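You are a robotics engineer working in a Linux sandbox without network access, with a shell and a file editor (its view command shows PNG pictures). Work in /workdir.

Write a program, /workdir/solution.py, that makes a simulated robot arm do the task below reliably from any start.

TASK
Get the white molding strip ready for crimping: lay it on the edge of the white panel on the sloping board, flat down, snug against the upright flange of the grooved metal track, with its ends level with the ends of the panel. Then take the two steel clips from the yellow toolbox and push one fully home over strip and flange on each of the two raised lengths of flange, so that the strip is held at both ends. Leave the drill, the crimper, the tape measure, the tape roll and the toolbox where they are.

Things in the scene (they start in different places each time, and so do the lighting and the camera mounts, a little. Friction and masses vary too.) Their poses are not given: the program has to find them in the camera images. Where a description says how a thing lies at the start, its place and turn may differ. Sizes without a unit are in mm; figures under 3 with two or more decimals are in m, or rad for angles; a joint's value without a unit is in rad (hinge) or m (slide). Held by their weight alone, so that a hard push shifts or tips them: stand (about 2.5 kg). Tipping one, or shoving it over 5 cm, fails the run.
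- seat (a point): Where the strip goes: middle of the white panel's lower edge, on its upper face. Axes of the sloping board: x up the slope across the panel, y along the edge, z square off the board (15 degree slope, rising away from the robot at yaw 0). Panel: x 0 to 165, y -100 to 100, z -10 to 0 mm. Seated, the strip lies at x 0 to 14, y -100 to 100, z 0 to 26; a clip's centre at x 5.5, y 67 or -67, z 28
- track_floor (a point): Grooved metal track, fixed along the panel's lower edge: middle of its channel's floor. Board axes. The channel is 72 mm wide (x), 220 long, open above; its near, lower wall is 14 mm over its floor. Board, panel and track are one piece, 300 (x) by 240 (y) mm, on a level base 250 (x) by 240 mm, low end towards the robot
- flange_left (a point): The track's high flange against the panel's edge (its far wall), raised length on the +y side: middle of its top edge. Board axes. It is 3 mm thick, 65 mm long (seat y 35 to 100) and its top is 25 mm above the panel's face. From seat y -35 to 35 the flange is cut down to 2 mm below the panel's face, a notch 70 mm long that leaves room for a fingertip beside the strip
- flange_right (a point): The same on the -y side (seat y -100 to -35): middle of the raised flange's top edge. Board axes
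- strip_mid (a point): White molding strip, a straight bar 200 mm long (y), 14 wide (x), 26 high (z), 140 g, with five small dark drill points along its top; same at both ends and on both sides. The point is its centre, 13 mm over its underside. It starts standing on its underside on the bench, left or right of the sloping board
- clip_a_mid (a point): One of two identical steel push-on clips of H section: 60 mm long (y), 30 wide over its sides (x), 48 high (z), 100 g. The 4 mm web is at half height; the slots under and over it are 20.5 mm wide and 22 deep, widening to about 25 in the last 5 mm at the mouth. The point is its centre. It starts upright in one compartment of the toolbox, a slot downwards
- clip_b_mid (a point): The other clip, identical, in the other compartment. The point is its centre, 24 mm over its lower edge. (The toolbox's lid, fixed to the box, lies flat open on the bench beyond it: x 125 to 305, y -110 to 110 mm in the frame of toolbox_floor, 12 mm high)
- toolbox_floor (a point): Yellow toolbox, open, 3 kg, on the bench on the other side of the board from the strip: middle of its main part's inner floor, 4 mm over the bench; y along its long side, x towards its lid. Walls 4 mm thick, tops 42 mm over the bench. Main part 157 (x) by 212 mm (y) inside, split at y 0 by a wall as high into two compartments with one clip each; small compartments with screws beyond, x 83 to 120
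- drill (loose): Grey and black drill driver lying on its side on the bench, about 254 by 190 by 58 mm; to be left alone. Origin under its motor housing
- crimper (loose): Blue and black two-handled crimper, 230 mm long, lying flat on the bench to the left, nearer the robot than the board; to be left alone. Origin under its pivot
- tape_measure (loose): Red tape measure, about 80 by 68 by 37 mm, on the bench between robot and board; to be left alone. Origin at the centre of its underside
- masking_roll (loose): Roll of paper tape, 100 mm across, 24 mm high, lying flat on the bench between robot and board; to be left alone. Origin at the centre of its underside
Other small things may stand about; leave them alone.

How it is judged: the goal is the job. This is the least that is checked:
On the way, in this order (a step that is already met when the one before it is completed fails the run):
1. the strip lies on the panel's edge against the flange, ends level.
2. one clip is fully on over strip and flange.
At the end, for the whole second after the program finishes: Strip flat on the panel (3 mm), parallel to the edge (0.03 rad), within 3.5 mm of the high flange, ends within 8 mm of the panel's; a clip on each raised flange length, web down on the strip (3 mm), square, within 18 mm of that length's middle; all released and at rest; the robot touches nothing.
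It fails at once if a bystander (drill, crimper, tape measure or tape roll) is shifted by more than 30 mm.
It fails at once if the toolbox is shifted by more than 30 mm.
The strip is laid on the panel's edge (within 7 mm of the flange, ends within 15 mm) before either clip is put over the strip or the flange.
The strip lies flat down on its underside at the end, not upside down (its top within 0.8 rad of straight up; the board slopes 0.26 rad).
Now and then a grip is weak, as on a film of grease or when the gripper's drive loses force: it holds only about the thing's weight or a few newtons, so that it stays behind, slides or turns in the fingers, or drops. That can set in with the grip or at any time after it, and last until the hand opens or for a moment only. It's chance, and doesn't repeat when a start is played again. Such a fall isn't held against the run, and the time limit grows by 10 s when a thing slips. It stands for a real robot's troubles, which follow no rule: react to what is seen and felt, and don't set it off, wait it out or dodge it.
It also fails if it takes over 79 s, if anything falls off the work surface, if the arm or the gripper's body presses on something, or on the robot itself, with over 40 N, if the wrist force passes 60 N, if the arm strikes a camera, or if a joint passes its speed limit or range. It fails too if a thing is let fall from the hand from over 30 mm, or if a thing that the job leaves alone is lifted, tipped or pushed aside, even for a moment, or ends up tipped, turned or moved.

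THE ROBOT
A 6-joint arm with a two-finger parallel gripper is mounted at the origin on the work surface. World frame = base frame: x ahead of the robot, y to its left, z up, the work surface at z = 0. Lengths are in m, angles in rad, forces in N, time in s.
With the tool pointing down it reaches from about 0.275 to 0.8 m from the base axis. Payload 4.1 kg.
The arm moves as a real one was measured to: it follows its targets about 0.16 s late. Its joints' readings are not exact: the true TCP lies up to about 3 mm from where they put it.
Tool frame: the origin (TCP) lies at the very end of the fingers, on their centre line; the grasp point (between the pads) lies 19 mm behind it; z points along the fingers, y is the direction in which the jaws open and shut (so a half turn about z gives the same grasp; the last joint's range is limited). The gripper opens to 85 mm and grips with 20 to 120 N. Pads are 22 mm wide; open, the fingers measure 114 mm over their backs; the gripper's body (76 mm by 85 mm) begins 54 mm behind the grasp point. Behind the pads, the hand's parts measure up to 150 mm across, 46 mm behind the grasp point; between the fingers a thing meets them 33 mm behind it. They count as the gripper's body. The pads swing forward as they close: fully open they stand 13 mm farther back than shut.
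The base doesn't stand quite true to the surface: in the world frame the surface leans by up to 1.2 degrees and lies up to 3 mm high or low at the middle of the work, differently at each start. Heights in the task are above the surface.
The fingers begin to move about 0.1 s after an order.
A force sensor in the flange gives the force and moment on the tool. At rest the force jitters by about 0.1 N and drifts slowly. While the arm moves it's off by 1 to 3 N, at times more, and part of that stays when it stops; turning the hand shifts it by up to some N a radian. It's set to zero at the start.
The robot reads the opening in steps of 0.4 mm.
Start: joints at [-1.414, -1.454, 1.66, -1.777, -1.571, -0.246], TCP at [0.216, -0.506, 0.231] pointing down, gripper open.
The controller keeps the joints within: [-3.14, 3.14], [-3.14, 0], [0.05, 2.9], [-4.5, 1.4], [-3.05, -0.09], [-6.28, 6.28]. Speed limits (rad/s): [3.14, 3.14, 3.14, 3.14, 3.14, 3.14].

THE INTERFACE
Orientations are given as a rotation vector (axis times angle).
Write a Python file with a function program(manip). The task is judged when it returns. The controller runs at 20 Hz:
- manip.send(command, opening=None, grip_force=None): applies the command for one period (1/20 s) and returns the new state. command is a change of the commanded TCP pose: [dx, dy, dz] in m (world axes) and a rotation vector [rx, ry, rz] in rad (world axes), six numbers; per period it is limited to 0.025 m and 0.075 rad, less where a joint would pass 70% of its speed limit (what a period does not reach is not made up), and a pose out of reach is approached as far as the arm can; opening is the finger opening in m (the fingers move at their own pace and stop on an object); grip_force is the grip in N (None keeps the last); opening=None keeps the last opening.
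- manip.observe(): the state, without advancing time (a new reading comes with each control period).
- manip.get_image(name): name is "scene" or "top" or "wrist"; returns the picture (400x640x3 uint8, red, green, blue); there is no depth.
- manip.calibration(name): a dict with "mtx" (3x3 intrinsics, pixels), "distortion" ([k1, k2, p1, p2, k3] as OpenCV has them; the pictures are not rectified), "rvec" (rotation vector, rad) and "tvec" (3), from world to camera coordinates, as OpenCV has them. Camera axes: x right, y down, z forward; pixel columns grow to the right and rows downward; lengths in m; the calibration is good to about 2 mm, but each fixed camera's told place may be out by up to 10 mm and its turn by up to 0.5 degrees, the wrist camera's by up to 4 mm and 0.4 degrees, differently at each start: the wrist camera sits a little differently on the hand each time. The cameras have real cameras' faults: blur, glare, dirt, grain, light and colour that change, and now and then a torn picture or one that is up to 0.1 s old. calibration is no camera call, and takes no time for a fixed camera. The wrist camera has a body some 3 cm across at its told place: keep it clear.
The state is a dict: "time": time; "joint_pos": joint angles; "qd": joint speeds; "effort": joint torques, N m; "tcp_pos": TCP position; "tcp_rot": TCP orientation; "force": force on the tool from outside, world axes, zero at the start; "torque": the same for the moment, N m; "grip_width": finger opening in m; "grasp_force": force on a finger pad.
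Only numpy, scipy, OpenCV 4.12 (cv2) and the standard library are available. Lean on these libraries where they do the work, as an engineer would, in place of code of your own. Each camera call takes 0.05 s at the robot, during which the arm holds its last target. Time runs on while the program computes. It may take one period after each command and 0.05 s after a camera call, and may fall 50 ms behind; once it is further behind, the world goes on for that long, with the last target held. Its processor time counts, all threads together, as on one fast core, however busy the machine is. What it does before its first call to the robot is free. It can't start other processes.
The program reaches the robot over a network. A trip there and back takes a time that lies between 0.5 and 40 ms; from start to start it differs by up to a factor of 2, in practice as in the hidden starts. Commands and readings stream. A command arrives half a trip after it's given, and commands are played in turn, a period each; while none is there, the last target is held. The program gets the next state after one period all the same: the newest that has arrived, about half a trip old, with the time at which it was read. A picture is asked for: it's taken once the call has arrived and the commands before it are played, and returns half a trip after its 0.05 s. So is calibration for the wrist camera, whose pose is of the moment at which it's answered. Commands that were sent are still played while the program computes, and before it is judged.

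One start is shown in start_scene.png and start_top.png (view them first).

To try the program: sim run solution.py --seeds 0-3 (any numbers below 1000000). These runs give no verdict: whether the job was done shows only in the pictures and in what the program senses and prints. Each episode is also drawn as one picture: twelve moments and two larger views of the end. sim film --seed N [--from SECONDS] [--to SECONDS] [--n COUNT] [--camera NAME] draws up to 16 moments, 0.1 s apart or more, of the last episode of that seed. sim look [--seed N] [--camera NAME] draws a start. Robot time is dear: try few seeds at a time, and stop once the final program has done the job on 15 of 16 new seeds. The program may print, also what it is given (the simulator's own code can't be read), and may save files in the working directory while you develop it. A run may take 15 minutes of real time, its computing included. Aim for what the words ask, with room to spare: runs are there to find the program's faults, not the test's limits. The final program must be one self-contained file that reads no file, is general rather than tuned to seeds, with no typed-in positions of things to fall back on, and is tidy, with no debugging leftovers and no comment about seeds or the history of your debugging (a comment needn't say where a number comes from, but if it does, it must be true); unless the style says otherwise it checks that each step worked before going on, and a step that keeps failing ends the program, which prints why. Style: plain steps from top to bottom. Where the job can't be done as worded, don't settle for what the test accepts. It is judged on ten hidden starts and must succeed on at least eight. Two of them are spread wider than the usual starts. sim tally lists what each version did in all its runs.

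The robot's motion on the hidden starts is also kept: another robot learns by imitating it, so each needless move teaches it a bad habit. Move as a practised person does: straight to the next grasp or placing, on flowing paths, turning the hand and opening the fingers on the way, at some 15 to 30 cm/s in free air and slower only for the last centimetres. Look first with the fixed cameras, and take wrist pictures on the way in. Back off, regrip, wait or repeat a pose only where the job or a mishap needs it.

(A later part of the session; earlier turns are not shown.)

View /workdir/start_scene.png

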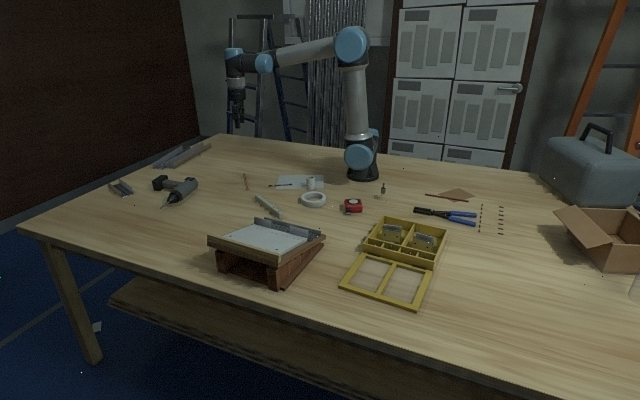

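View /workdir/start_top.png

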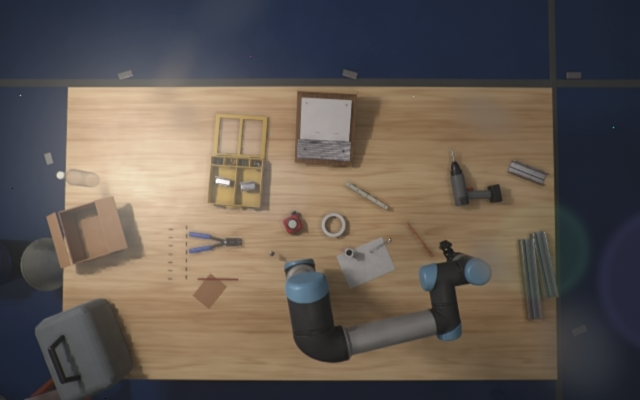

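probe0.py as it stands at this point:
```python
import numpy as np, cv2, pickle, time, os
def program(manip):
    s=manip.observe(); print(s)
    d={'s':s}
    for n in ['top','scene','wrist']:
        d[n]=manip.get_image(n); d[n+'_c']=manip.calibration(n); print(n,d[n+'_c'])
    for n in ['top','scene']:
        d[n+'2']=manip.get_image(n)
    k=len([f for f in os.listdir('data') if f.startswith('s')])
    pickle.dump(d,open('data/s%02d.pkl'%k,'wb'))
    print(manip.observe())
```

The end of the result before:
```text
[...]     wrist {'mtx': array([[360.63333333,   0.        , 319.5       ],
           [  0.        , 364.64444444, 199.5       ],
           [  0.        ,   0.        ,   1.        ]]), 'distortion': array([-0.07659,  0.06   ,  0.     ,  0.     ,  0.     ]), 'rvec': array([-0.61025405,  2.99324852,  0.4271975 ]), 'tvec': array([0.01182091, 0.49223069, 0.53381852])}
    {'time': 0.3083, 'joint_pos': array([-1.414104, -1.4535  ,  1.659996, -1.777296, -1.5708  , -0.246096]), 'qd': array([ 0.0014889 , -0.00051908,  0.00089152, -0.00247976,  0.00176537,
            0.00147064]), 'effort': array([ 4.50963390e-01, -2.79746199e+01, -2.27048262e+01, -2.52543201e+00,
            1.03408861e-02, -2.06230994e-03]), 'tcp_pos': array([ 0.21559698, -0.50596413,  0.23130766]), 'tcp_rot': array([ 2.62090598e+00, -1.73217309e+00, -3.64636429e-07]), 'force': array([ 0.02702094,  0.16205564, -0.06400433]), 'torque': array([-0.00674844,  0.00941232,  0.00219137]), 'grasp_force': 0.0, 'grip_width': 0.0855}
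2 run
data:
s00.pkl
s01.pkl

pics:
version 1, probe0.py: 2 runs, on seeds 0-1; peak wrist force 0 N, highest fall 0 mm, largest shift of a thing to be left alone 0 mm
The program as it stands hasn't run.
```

```bash
cd /workdir; sim run probe0.py --seeds 2-15 >/dev/null; ls data pics; cat > v.py <<'E'
import pickle,cv2,numpy as np,glob
from scipy.spatial.transform import Rotation as R
ds=[pickle.load(open(f,'rb')) for f in sorted(glob.glob('data/s*.pkl'))]
def sv(n,im): cv2.imwrite(n,im[...,::-1])
t=[cv2.resize(d['top'][60:280,150:490],None,fx=1.5,fy=1.5,interpolation=cv2.INTER_CUBIC) for d in ds]
sv('a.png',np.vstack([np.hstack(t[i*4:i*4+4]) for i in range(4)]))
t=[cv2.resize(d['scene'][140:360,150:490],None,fx=1.5,fy=1.5,interpolation=cv2.INTER_CUBIC) for d in ds]
sv('b.png',np.vstack([np.hstack(t[i*4:i*4+4]) for i in range(4)]))
sv('c.png',np.hstack([ds[0]['wrist'],ds[1]['wrist']]))
np.set_printoptions(precision=4,suppress=True)
for d in ds[:4]:
    c=d['wrist_c'];Rc=R.from_rotvec(c['rvec']).as_matrix();p=-Rc.T@c['tvec'];Rt=R.from_rotvec(d['s']['tcp_rot']).as_matrix()
    print(Rt.T@(p-d['s']['tcp_pos']));print(Rt.T@Rc.T)
    for n in ['top','scene']:
        c=d[n+'_c'];Rc=R.from_rotvec(c['rvec']).as_matrix();print(n,-Rc.T@c['tvec'])
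print(Rt)
E
python3 v.py
```

View /workdir/a.png

View /workdir/b.png

View /workdir/c.png

```text
data:
s00.pkl
s01.pkl
s02.pkl
s03.pkl
s04.pkl
s05.pkl
s06.pkl
s07.pkl
s08.pkl
s09.pkl
s10.pkl
s11.pkl
s12.pkl
s13.pkl
s14.pkl
s15.pkl

pics:
[ 0.072  -0.0117 -0.1434]
[[-0.0005 -0.96   -0.2799]
 [ 1.     -0.0006  0.0004]
 [-0.0006 -0.2799  0.96  ]]
top [ 0.3616 -0.0584  1.6554]
scene [1.572  0.4279 0.6535]
[ 0.072  -0.0117 -0.1434]
[[-0.0005 -0.96   -0.2798]
 [ 1.     -0.0006  0.0004]
 [-0.0006 -0.2798  0.96  ]]
top [ 0.3572 -0.0905  1.6386]
scene [1.5568 0.4394 0.723 ]
[ 0.072  -0.0117 -0.1434]
[[-0.0005 -0.96   -0.2799]
 [ 1.     -0.0006  0.0004]
 [-0.0006 -0.2799  0.96  ]]
top [ 0.3433 -0.0682  1.663 ]
scene [1.5721 0.447  0.7075]
[ 0.072  -0.0117 -0.1434]
[[-0.0005 -0.96   -0.2799]
 [ 1.     -0.0006  0.0004]
 [-0.0006 -0.2799  0.96  ]]
top [ 0.3468 -0.0779  1.6437]
scene [1.565  0.4256 0.7065]
[[ 0.392 -0.92  -0.   ]
 [-0.92  -0.392 -0.   ]
 [ 0.     0.    -1.   ]]
```

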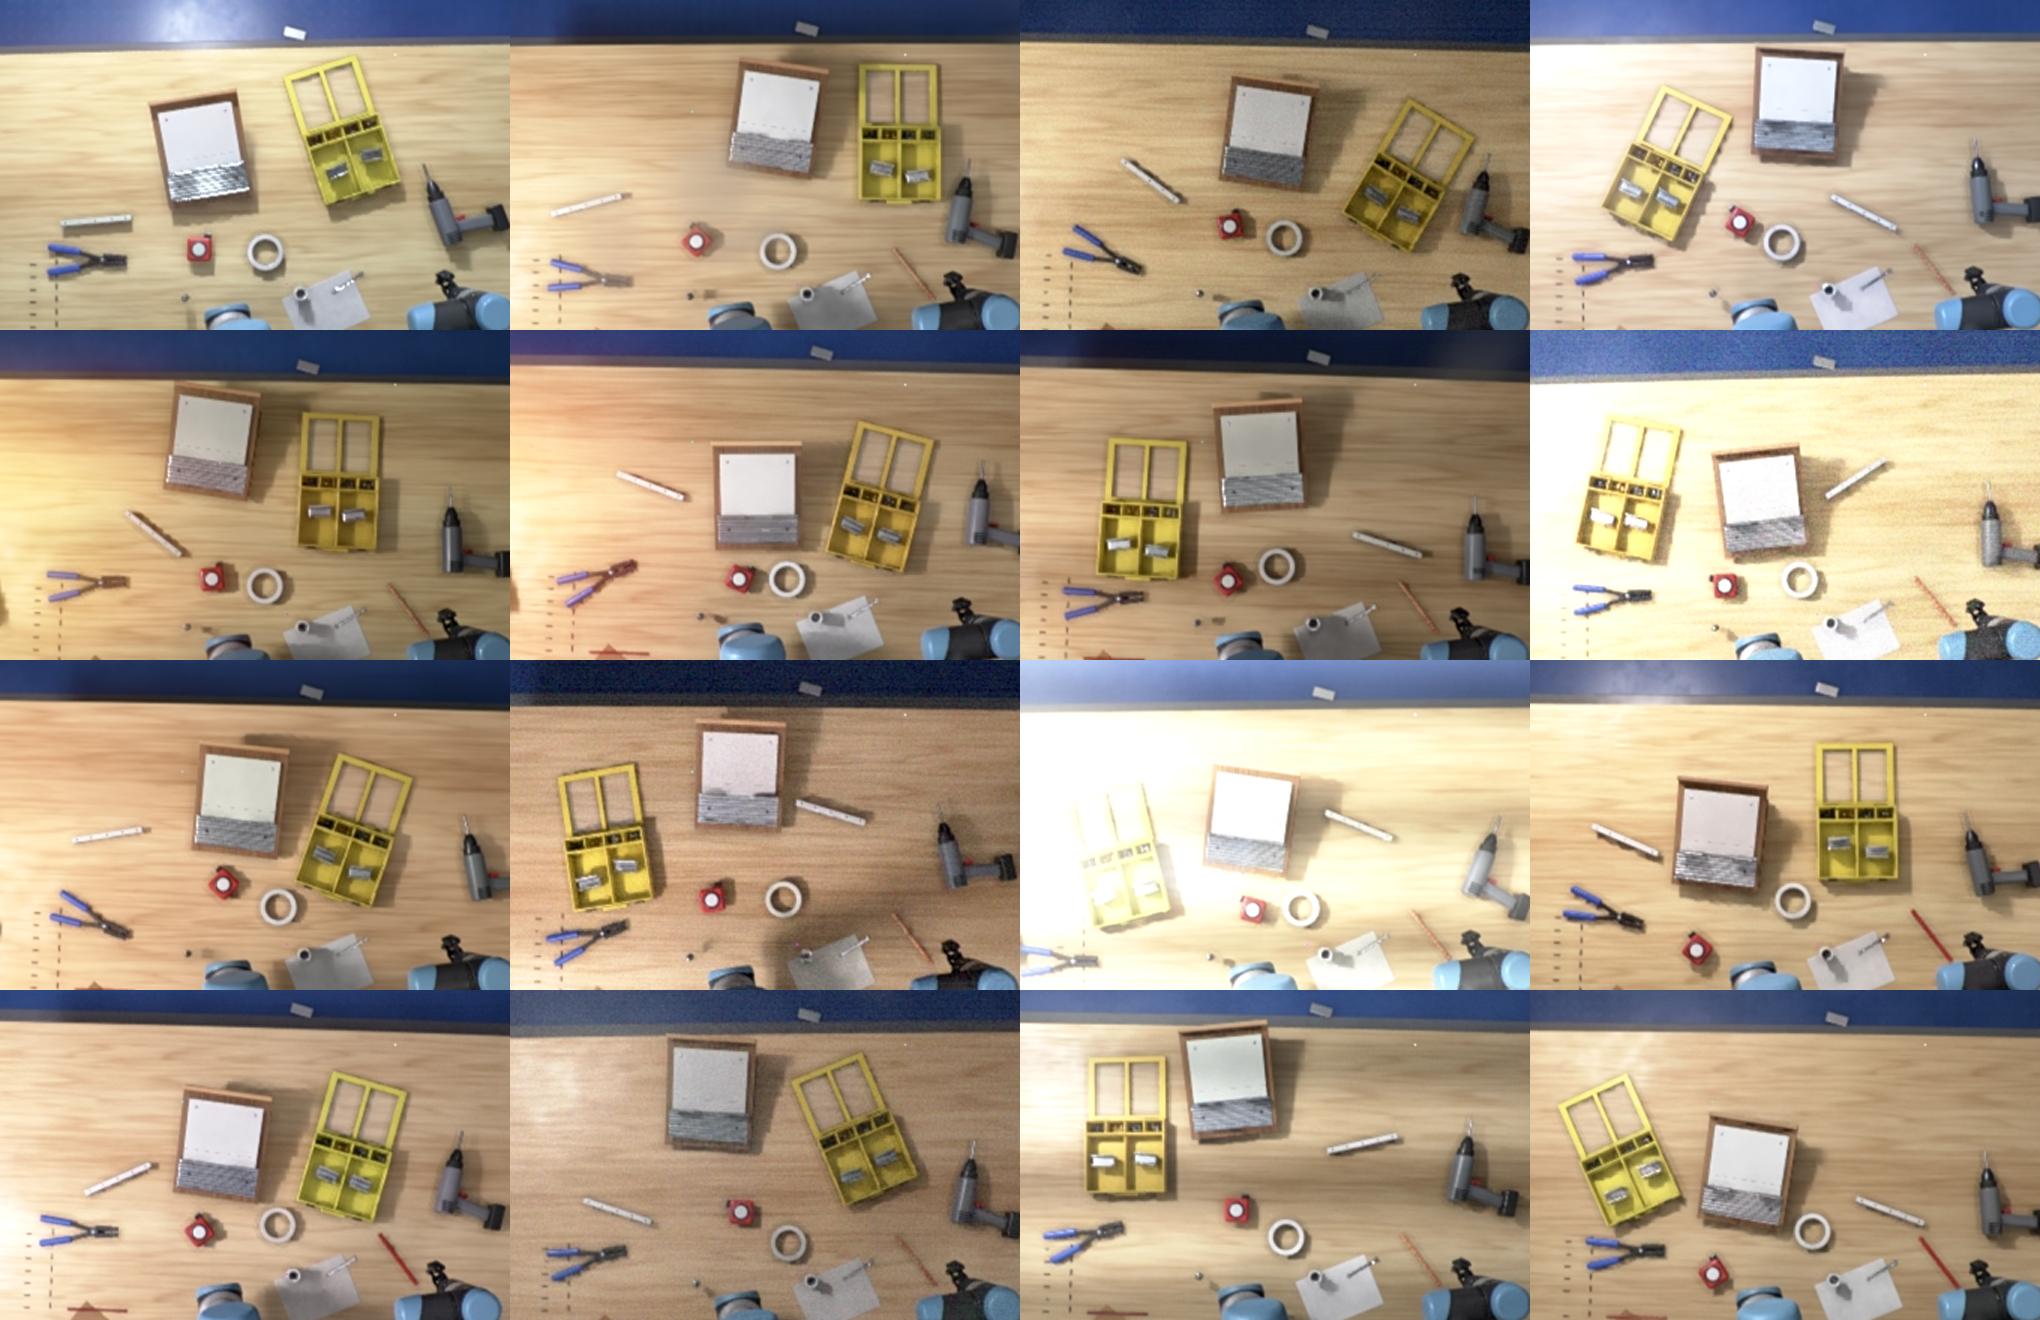

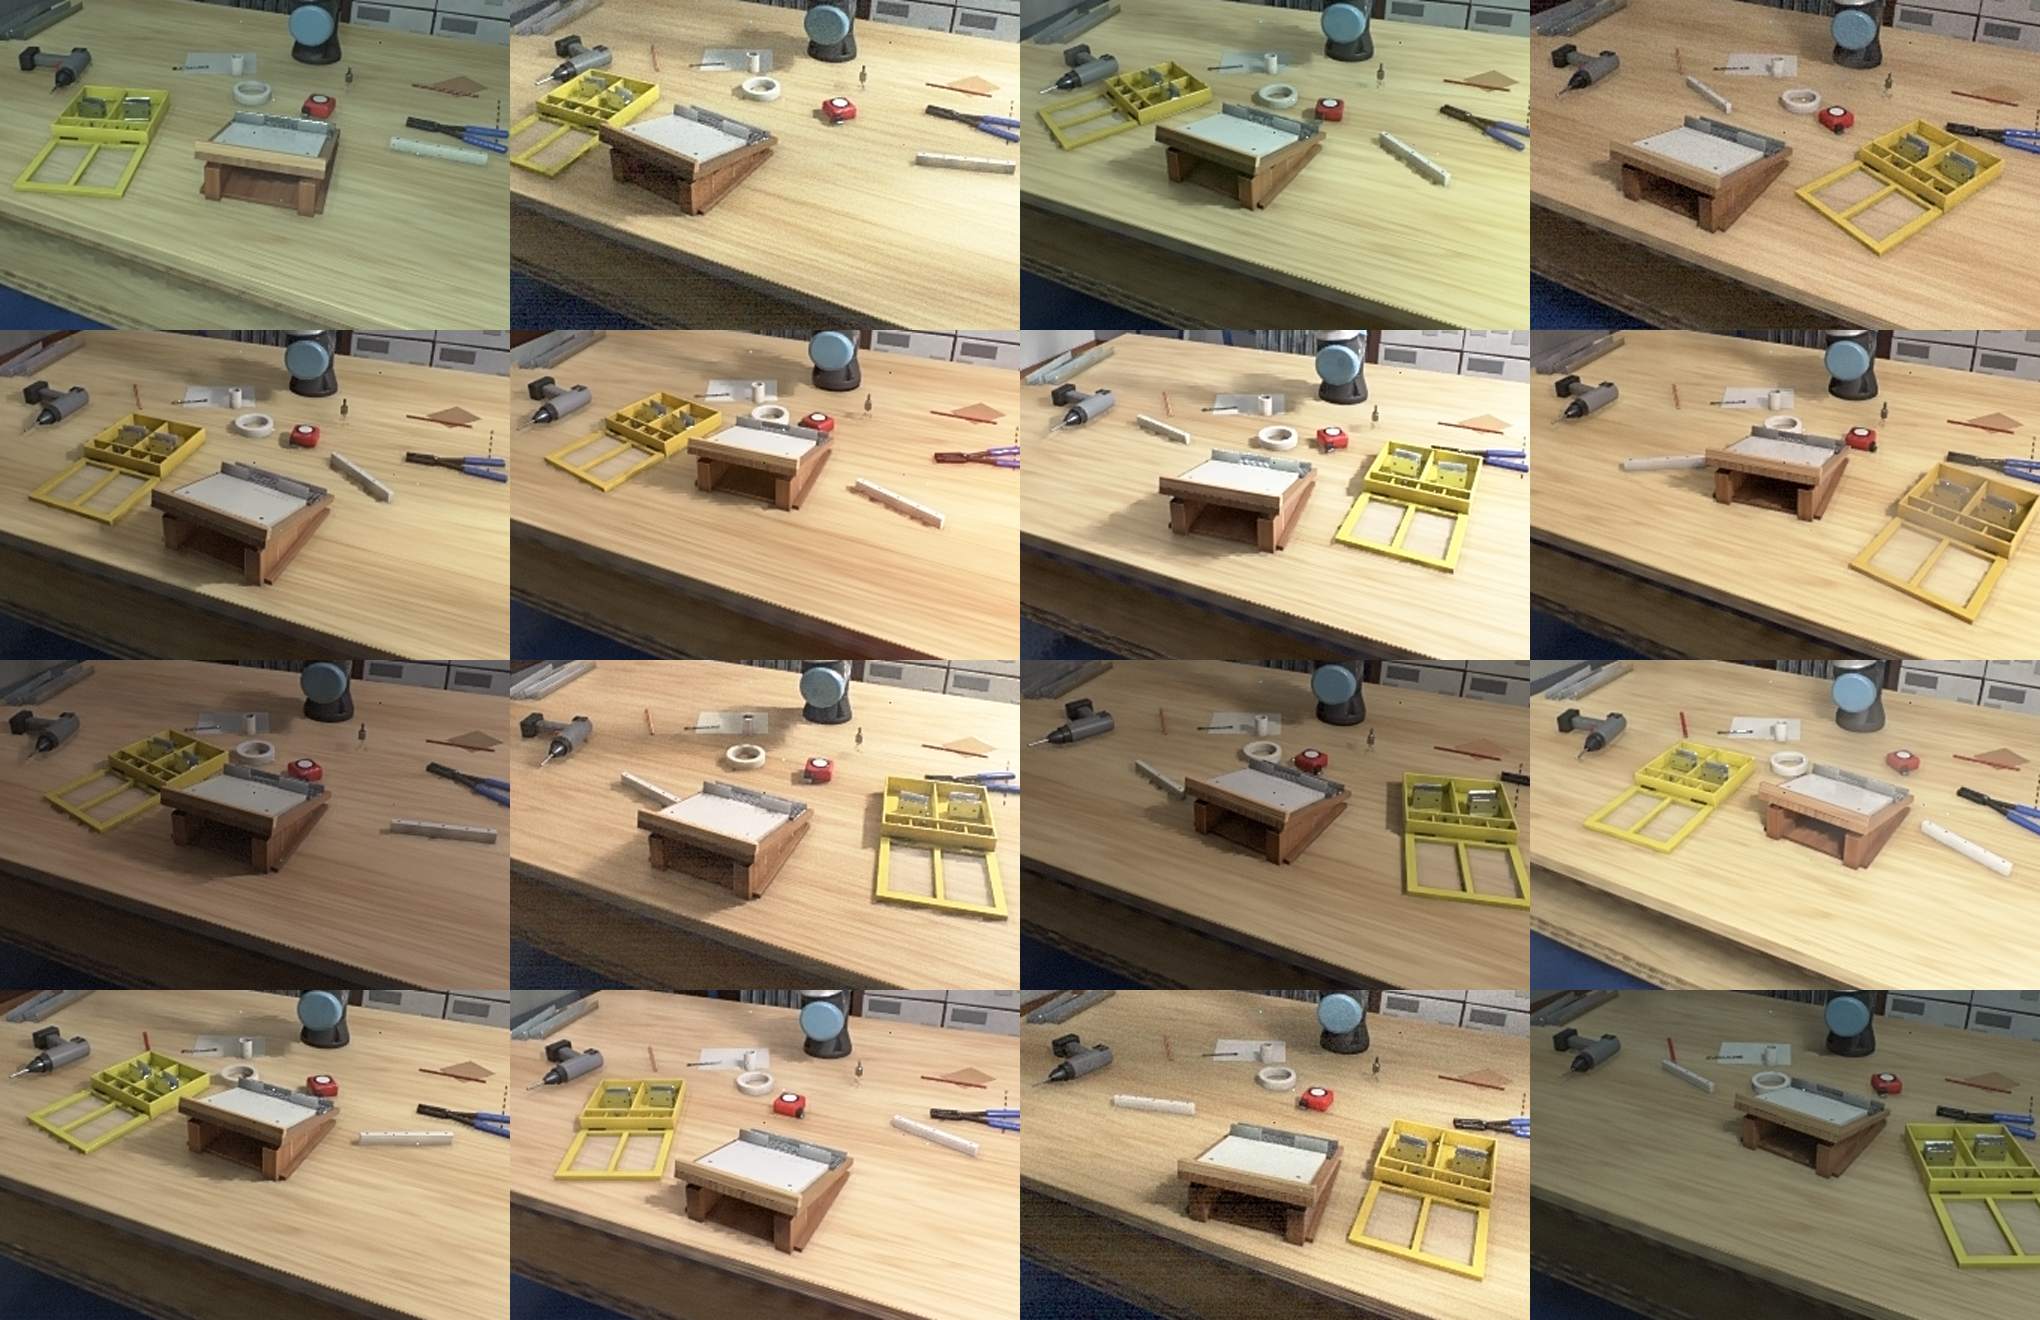

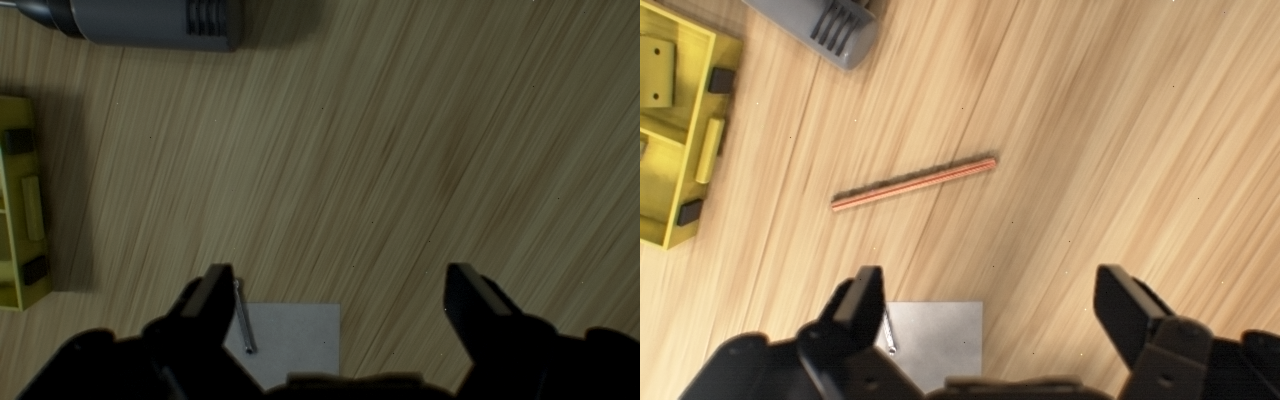

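```bash
cd /workdir; cat > v2.py <<'E'
import pickle,cv2,numpy as np,glob
ds=[pickle.load(open(f,'rb')) for f in sorted(glob.glob('data/s*.pkl'))]
xs=np.arange(0.95,0.2,-0.003);ys=np.arange(0.7,-0.7,-0.003)
X,Y=np.meshgrid(xs,ys,indexing='ij');P=np.stack([X,Y,0*X+0.02],-1).reshape(-1,3)
rows=[]
for k in [0,2,4,6,7,10,11,15]:
    d=ds[k];row=[]
    for n in ['top','scene']:
        c=d[n+'_c'];uv=cv2.projectPoints(P,c['rvec'],c['tvec'],c['mtx'],c['distortion'])[0].reshape(*X.shape,2).astype('f4')
        o=cv2.remap(d[n],uv,None,cv2.INTER_LINEAR)
        L=np.log(cv2.GaussianBlur(o,(0,0),0.8).astype('f4')+8)
        B=np.log(cv2.medianBlur(o,91).astype('f4')+8)
        D=L-B
        f=np.stack([(D[...,0]-D[...,1])*500,D.mean(-1)*100,(D[...,2]-D[...,1])*300],-1)+128
        row+= [o,np.clip(f,0,255).astype('u1')]
    rows.append(np.hstack(row))
cv2.imwrite('a.png',np.vstack(rows)[...,::-1])
E
python3 v2.py
```

View /workdir/a.png

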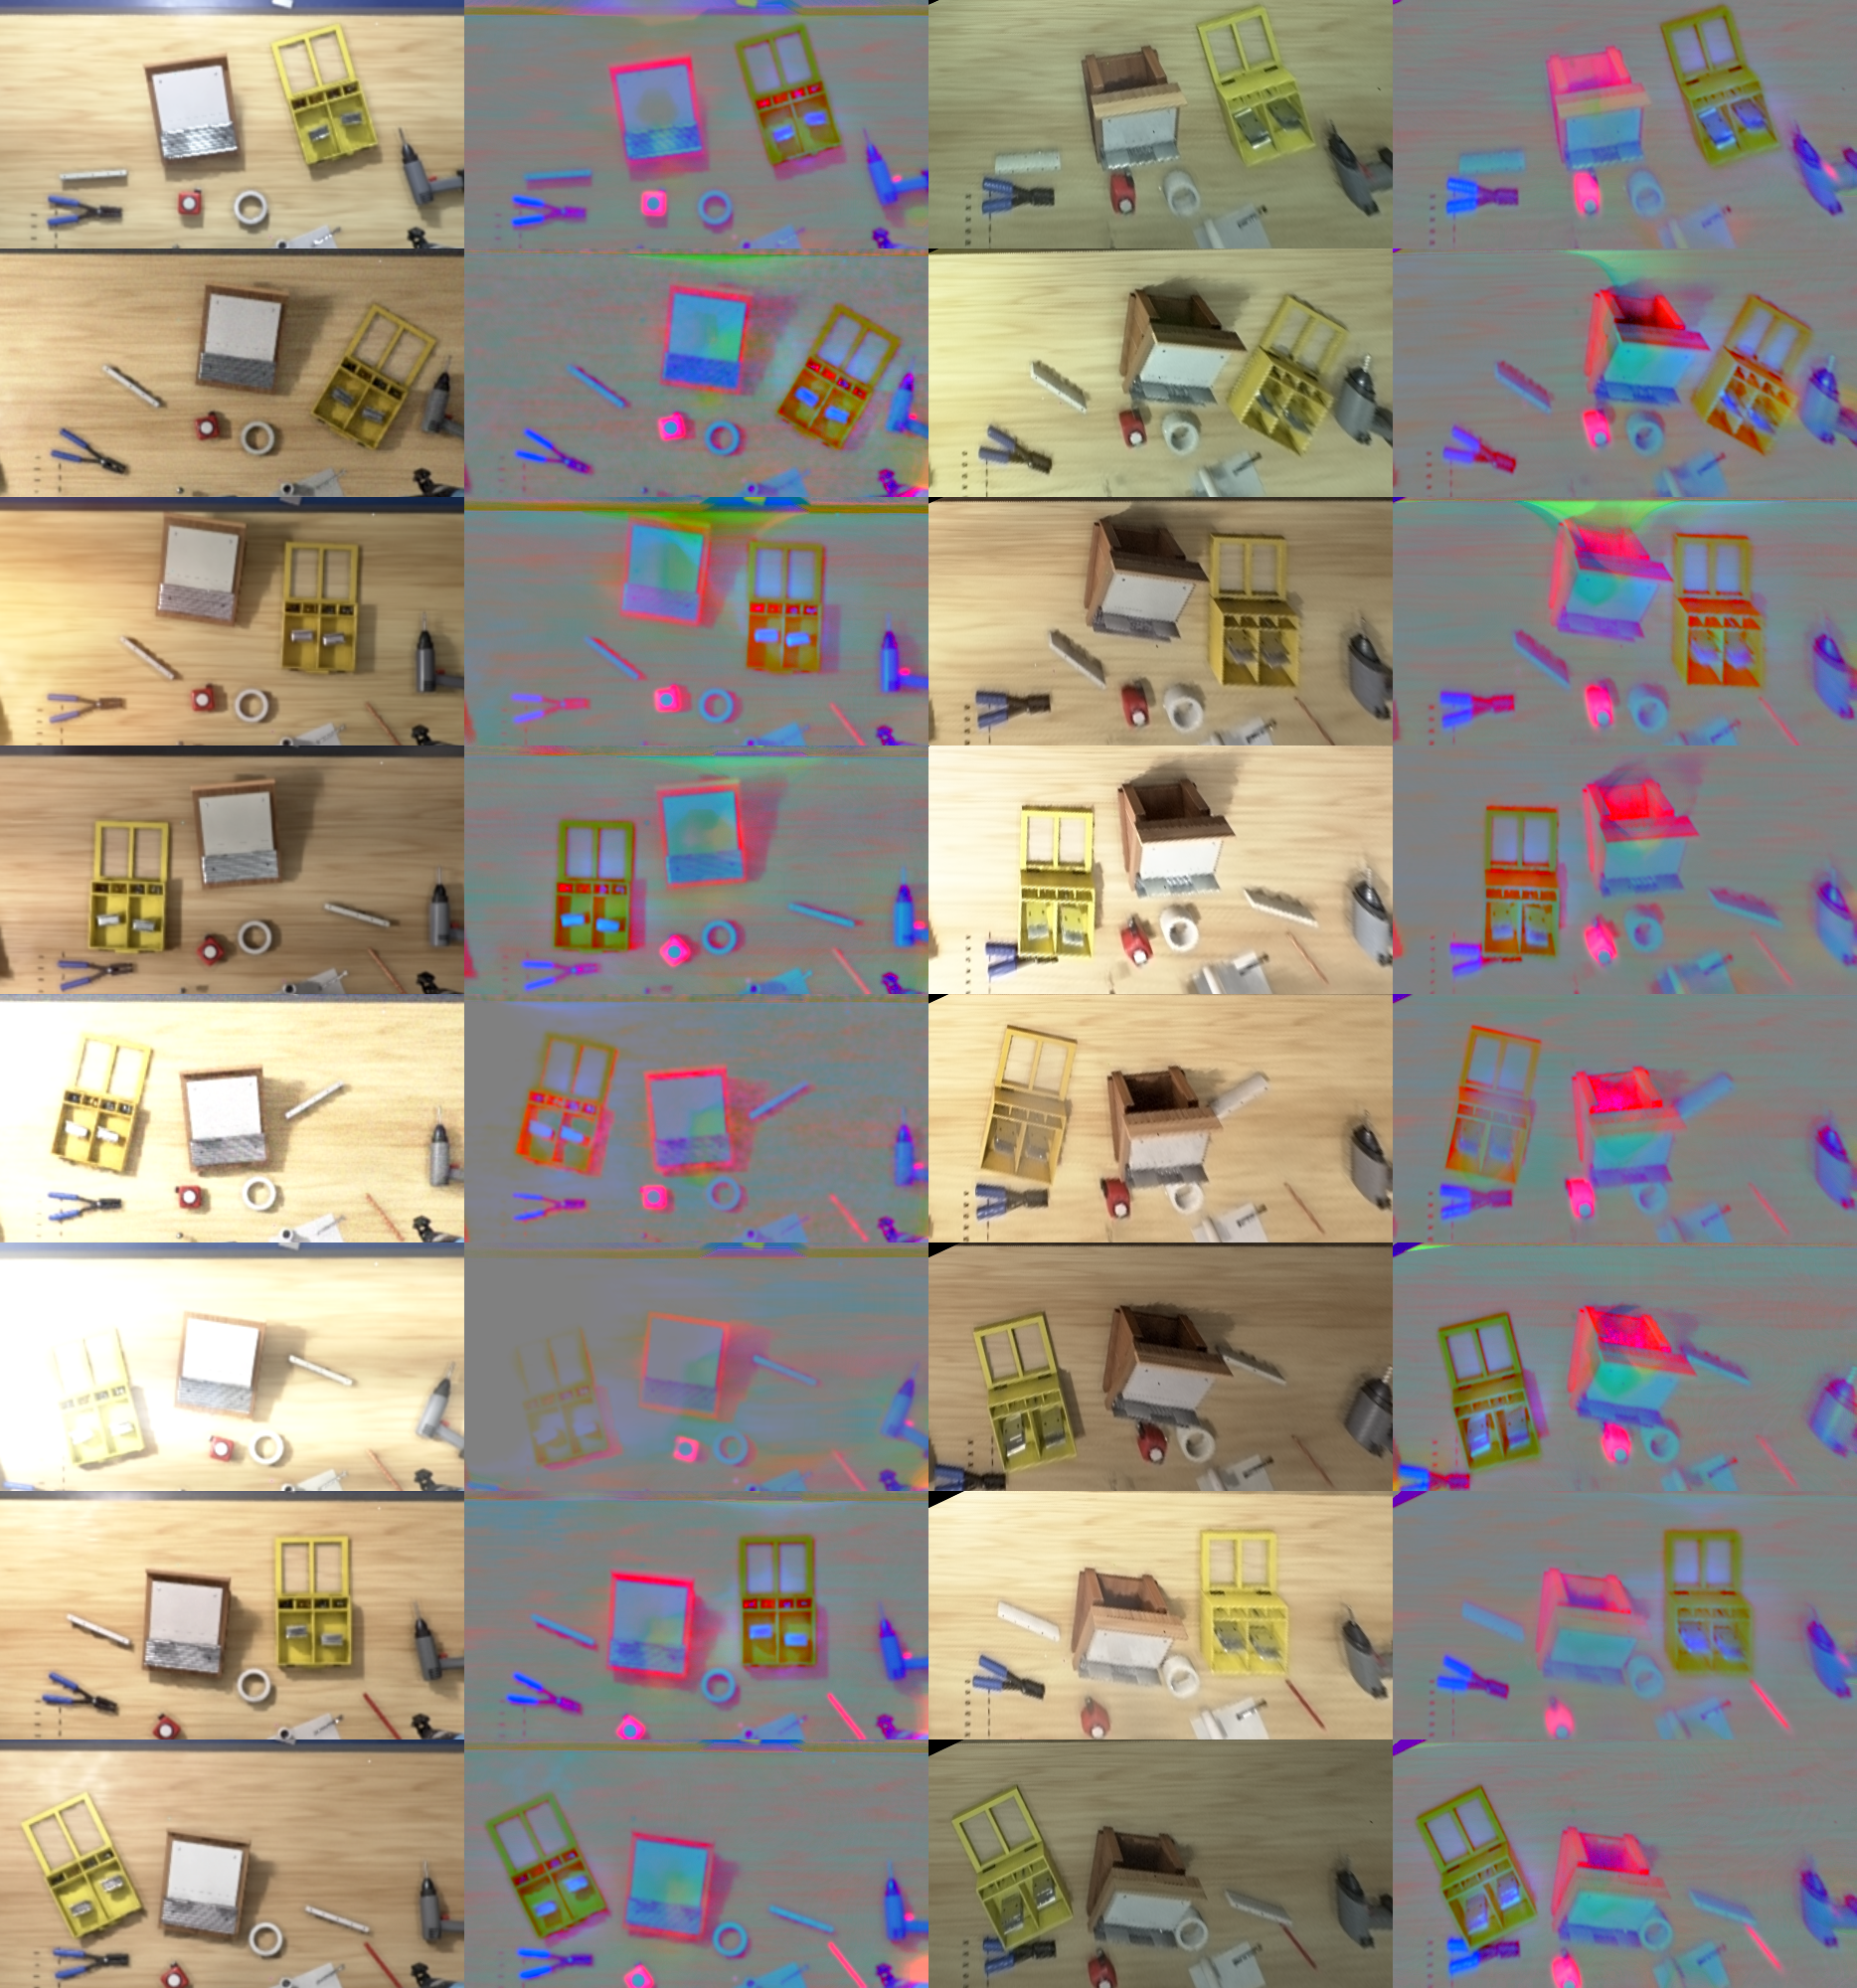

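```bash
cd /workdir; cat > lib0.py <<'E'
import numpy as np, cv2
from scipy.spatial.transform import Rotation as Rot
MM=1e-3
SLOPE=np.radians(15)
def pose(p=(0,0,0),R=None):
    T=np.eye(4);T[:3,3]=p
    if R is not None:T[:3,:3]=R
    return T
def rot(v): return cv2.Rodrigues(np.asarray(v,float))[0]
def apply(T,P): return P@T[:3,:3].T+T[:3,3]
class View:
    def __init__(s,img,cal,T=None):
        s.img=img;s.K=cal['mtx'];s.d=cal['distortion']
        s.W=pose(cal['tvec'],rot(cal['rvec'])) if T is None else np.linalg.inv(T)
        L=np.log(cv2.GaussianBlur(img.astype('f4'),(0,0),1.0)+8)
        s.f={'pale':L[...,2]-L[...,0],'blue':L[...,2]-L[...,1]}
    def project(s,P):
        Q=apply(s.W,P);z=np.maximum(Q[...,2],1e-3);x=Q[...,0]/z;y=Q[...,1]/z
        r=np.minimum(x*x+y*y,1.5);k1,k2,p1,p2,k3=s.d;g=1+r*(k1+r*(k2+r*k3))
        return np.stack([s.K[0,0]*(x*g+2*p1*x*y+p2*(r+2*x*x))+s.K[0,2],s.K[1,1]*(y*g+p1*(r+2*y*y)+2*p2*x*y)+s.K[1,2]],-1)
def probes(a,b,n,inn,out):
    P=np.linspace(a,b,n);return np.stack([P+inn,P+out],1)*MM
def sweep(view,feat,pr,xs,ys,z,yaws,cap=0.1):
    st=xs[1]-xs[0];m=int(np.abs(np.linalg.norm(pr[...,:2],axis=-1)).max()/st)+2
    X,Y=np.meshgrid(xs[0]+st*np.arange(-m,len(xs)+m),ys[0]+st*np.arange(-m,len(ys)+m),indexing='ij')
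    lv=np.round(pr[...,2]/(2*st)).astype(int);pl={}
    for l in np.unique(lv):
        pl[l]=cv2.remap(view.f[feat],view.project(np.stack([X,Y,0*X+z+l*2*st],-1)).astype('f4'),None,cv2.INTER_LINEAR,borderMode=cv2.BORDER_REPLICATE)/cap
    S=np.zeros((len(yaws),len(xs),len(ys)),'f4')
    for k,a in enumerate(yaws):
        o=np.round((pr@rot([0,0,a]).T)[...,:2]/st).astype(int)+m
        for (i,j),(l,h) in zip(o,lv):
            S[k]+=np.clip(pl[l][i[0]:i[0]+len(xs),i[1]:i[1]+len(ys)]-pl[h][j[0]:j[0]+len(xs),j[1]:j[1]+len(ys)],-1,1)
    return S/len(pr)
TILT=rot([0,-SLOPE,0])
PANEL=np.concatenate([probes([10,100,0],[155,100,0],6,[0,-9,0],[0,10,-5]),probes([10,-100,0],[155,-100,0],6,[0,9,0],[0,-10,-5]),
  probes([165,-85,0],[165,85,0],8,[-12,0,0],[12,0,0]),probes([-78,-85,0],[-78,85,0],4,[14,0,0],[-12,0,-10])])@TILT.T
STRIP=np.concatenate([probes([0,-92,20],[0,92,20],9,[0,0,0],[s*22,0,0]) for s in(1,-1)]+[probes([0,s*100,20],[0,s*100,20],2,[0,-s*8,0],[0,s*14,0]) for s in(1,-1)])
BOX=np.concatenate([probes([150,s*100,12],[290,s*100,12],5,[0,0,0],[0,s*o,0]) for s in(1,-1) for o in(24,-30)]+
 [probes([295,-90,12],[295,90,12],4,[0,0,0],[o,0,0]) for o in(24,-30)]+[probes([160,0,12],[270,0,12],3,[0,0,0],[0,o,0]) for o in(30,-30)]+
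 [probes([-70,s*100,30],[70,s*100,30],4,[0,0,0],[0,s*40,0]) for s in(1,-1)]+[probes([-72,-90,30],[-72,90,30],5,[0,0,0],[-40,0,0])])[:,::-1]
def locate(views,feat,pr,xs,ys,z,yaws):
    S=[sweep(v,feat,pr,xs,ys,z,yaws) for v in views]
    D=sum(np.stack([cv2.dilate(a,np.ones((7,7))) for a in s]) for s in S[1:])
    T=S[0]+0.7*D
    k,i,j=np.unravel_index(T.argmax(),T.shape)
    T2=T.copy();T2[:,max(i-15,0):i+15,max(j-15,0):j+15]=0
    return np.array([xs[i],ys[j],z,yaws[k]]),(S[0][k,i,j],D[k,i,j],T.max(),T2.max())
def survey(vs):
    g=lambda a,b:np.arange(a,b,0.004)
    b,sb=locate(vs,'pale',PANEL,g(.4,.8),g(-.25,.25),0.05,np.arange(-.5,.51,.05))
    t,st=locate(vs,'blue',BOX,g(.3,.75),g(-.6,.6),0,np.arange(-.8,.81,.06))
    s,ss=locate(vs,'pale',STRIP,g(.28,.75),g(-.62,b[1]-.15) if t[1]>b[1] else g(b[1]+.15,.62),0,np.arange(-1.57,1.57,.07))
    return (b,t,s),(sb,st,ss)
E
cat > t0.py <<'E'
from lib0 import *
import pickle,glob,time
np.set_printoptions(precision=3,suppress=True)
o=[]
for f in sorted(glob.glob('data/s*.pkl')):
    d=pickle.load(open(f,'rb'));t=time.process_time()
    vs=[View(d[n],d[n+'_c']) for n in['top','scene']]
    r,s=survey(vs);print(f[6:8],*r,*np.array(s).round(2),round(time.process_time()-t,2))
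    im=cv2.resize(d['top'],None,fx=2,fy=2)
    for q,pr in zip(r,[PANEL,BOX,STRIP]):
        for k,c in enumerate([(255,0,0),(0,0,255)]):
            for u in vs[0].project(apply(pose(q[:3],rot([0,0,q[3]])),pr[:,k])): cv2.circle(im,tuple((u*2+.5).round().astype(int)),1,c,-1)
    o.append(im[150:500,380:900])
cv2.imwrite('a.png',np.vstack([np.hstack(o[i*4:i*4+4]) for i in range(4)])[...,::-1])
E
OMP_NUM_THREADS=1 python3 t0.py
```

View /workdir/a.png

```text
00 [0.556 0.098 0.05  0.15 ] [ 0.564 -0.32   0.     0.34 ] [0.428 0.412 0.    0.04 ] [1.   0.83 1.58 0.9 ] [0.99 0.82 1.57 1.07] [1.   0.51 1.35 1.17] 0.28
01 [ 0.656 -0.07   0.05  -0.3  ] [ 0.552 -0.424  0.    -0.02 ] [0.48  0.448 0.    0.25 ] [0.97 0.58 1.37 1.06] [1.   0.99 1.69 1.07] [1.   0.09 1.06 0.89] 0.28
02 [ 0.608 -0.026  0.05  -0.15 ] [ 0.472 -0.356  0.    -0.56 ] [ 0.528  0.3    0.    -0.66 ] [1.   0.86 1.6  0.99] [0.97 0.72 1.48 0.89] [1.   1.   1.7  1.39] 0.28
03 [ 0.68  -0.082  0.05  -0.15 ] [ 0.476  0.328  0.    -0.44 ] [ 0.42  -0.276  0.    -0.52 ] [1.   0.86 1.6  0.87] [1.   1.   1.7  1.09] [1.   1.   1.7  1.12] 0.28
04 [ 0.66   0.094  0.05  -0.15 ] [ 0.504 -0.268  0.    -0.02 ] [ 0.46   0.256  0.    -0.66 ] [1.   0.83 1.58 0.91] [1.   0.98 1.69 1.  ] [1.   1.   1.7  1.26] 0.31
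05 [ 0.488 -0.01   0.05  -0.   ] [ 0.456 -0.316  0.    -0.26 ] [ 0.568  0.292  0.    -0.31 ] [1.   0.84 1.59 1.06] [0.99 0.96 1.66 1.04] [1.   1.   1.7  1.15] 0.41
06 [ 0.616 -0.026  0.05   0.15 ] [ 0.42   0.308  0.    -0.02 ] [ 0.432 -0.384  0.    -0.31 ] [1.   0.83 1.58 0.92] [1.   0.95 1.66 1.17] [1.   1.   1.7  1.28] 0.36
07 [0.508 0.014 0.05  0.05 ] [ 0.512  0.408  0.    -0.2  ] [ 0.628 -0.244  0.     0.6  ] [0.94 0.82 1.52 0.99] [0.99 1.   1.69 1.09] [1.   0.71 1.49 1.08] 0.36
08 [ 0.58   0.018  0.05  -0.1  ] [ 0.46  -0.264  0.    -0.32 ] [ 0.304  0.424  0.    -0.52 ] [1.   0.5  1.35 1.15] [1.   0.96 1.68 1.1 ] [0.94 0.93 1.59 1.18] 0.43
09 [ 0.66   0.026  0.05  -0.15 ] [0.428 0.364 0.    0.22 ] [ 0.612 -0.248  0.    -0.31 ] [1.   0.86 1.6  0.88] [1.   0.97 1.68 1.04] [1.   0.88 1.61 1.44] 0.39
10 [ 0.524  0.042  0.05  -0.15 ] [0.384 0.376 0.    0.28 ] [ 0.564 -0.272  0.    -0.38 ] [1.   0.83 1.58 0.89] [0.68 0.99 1.37 0.9 ] [1.  1.  1.7 1.2] 0.41
11 [ 0.488  0.142  0.05  -0.15 ] [ 0.504 -0.236  0.    -0.02 ] [ 0.536  0.4    0.    -0.45 ] [1.   0.8  1.56 0.8 ] [1.   1.   1.7  1.09] [1.   0.98 1.69 1.17] 0.38
12 [ 0.516  0.046  0.05  -0.15 ] [ 0.472 -0.288  0.    -0.26 ] [0.472 0.336 0.    0.46 ] [1.   0.84 1.59 0.86] [1.   0.95 1.66 1.08] [1.   0.91 1.64 1.39] 0.33
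13 [ 0.692  0.118  0.05  -0.05 ] [ 0.548 -0.336  0.     0.4  ] [ 0.42   0.376  0.    -0.31 ] [0.99 0.83 1.57 0.9 ] [1.   0.98 1.69 1.03] [1.   0.92 1.64 1.36] 0.3
14 [0.692 0.09  0.05  0.05 ] [0.512 0.376 0.    0.04 ] [ 0.584 -0.292  0.     0.25 ] [1.   0.84 1.59 1.05] [0.99 1.   1.69 1.04] [1.   0.8  1.56 1.14] 0.43
15 [ 0.452  0.082  0.05  -0.15 ] [0.468 0.404 0.    0.46 ] [ 0.416 -0.308  0.    -0.38 ] [1.   0.74 1.52 0.84] [0.98 1.   1.68 1.03] [0.99 0.97 1.67 1.32] 0.44
```

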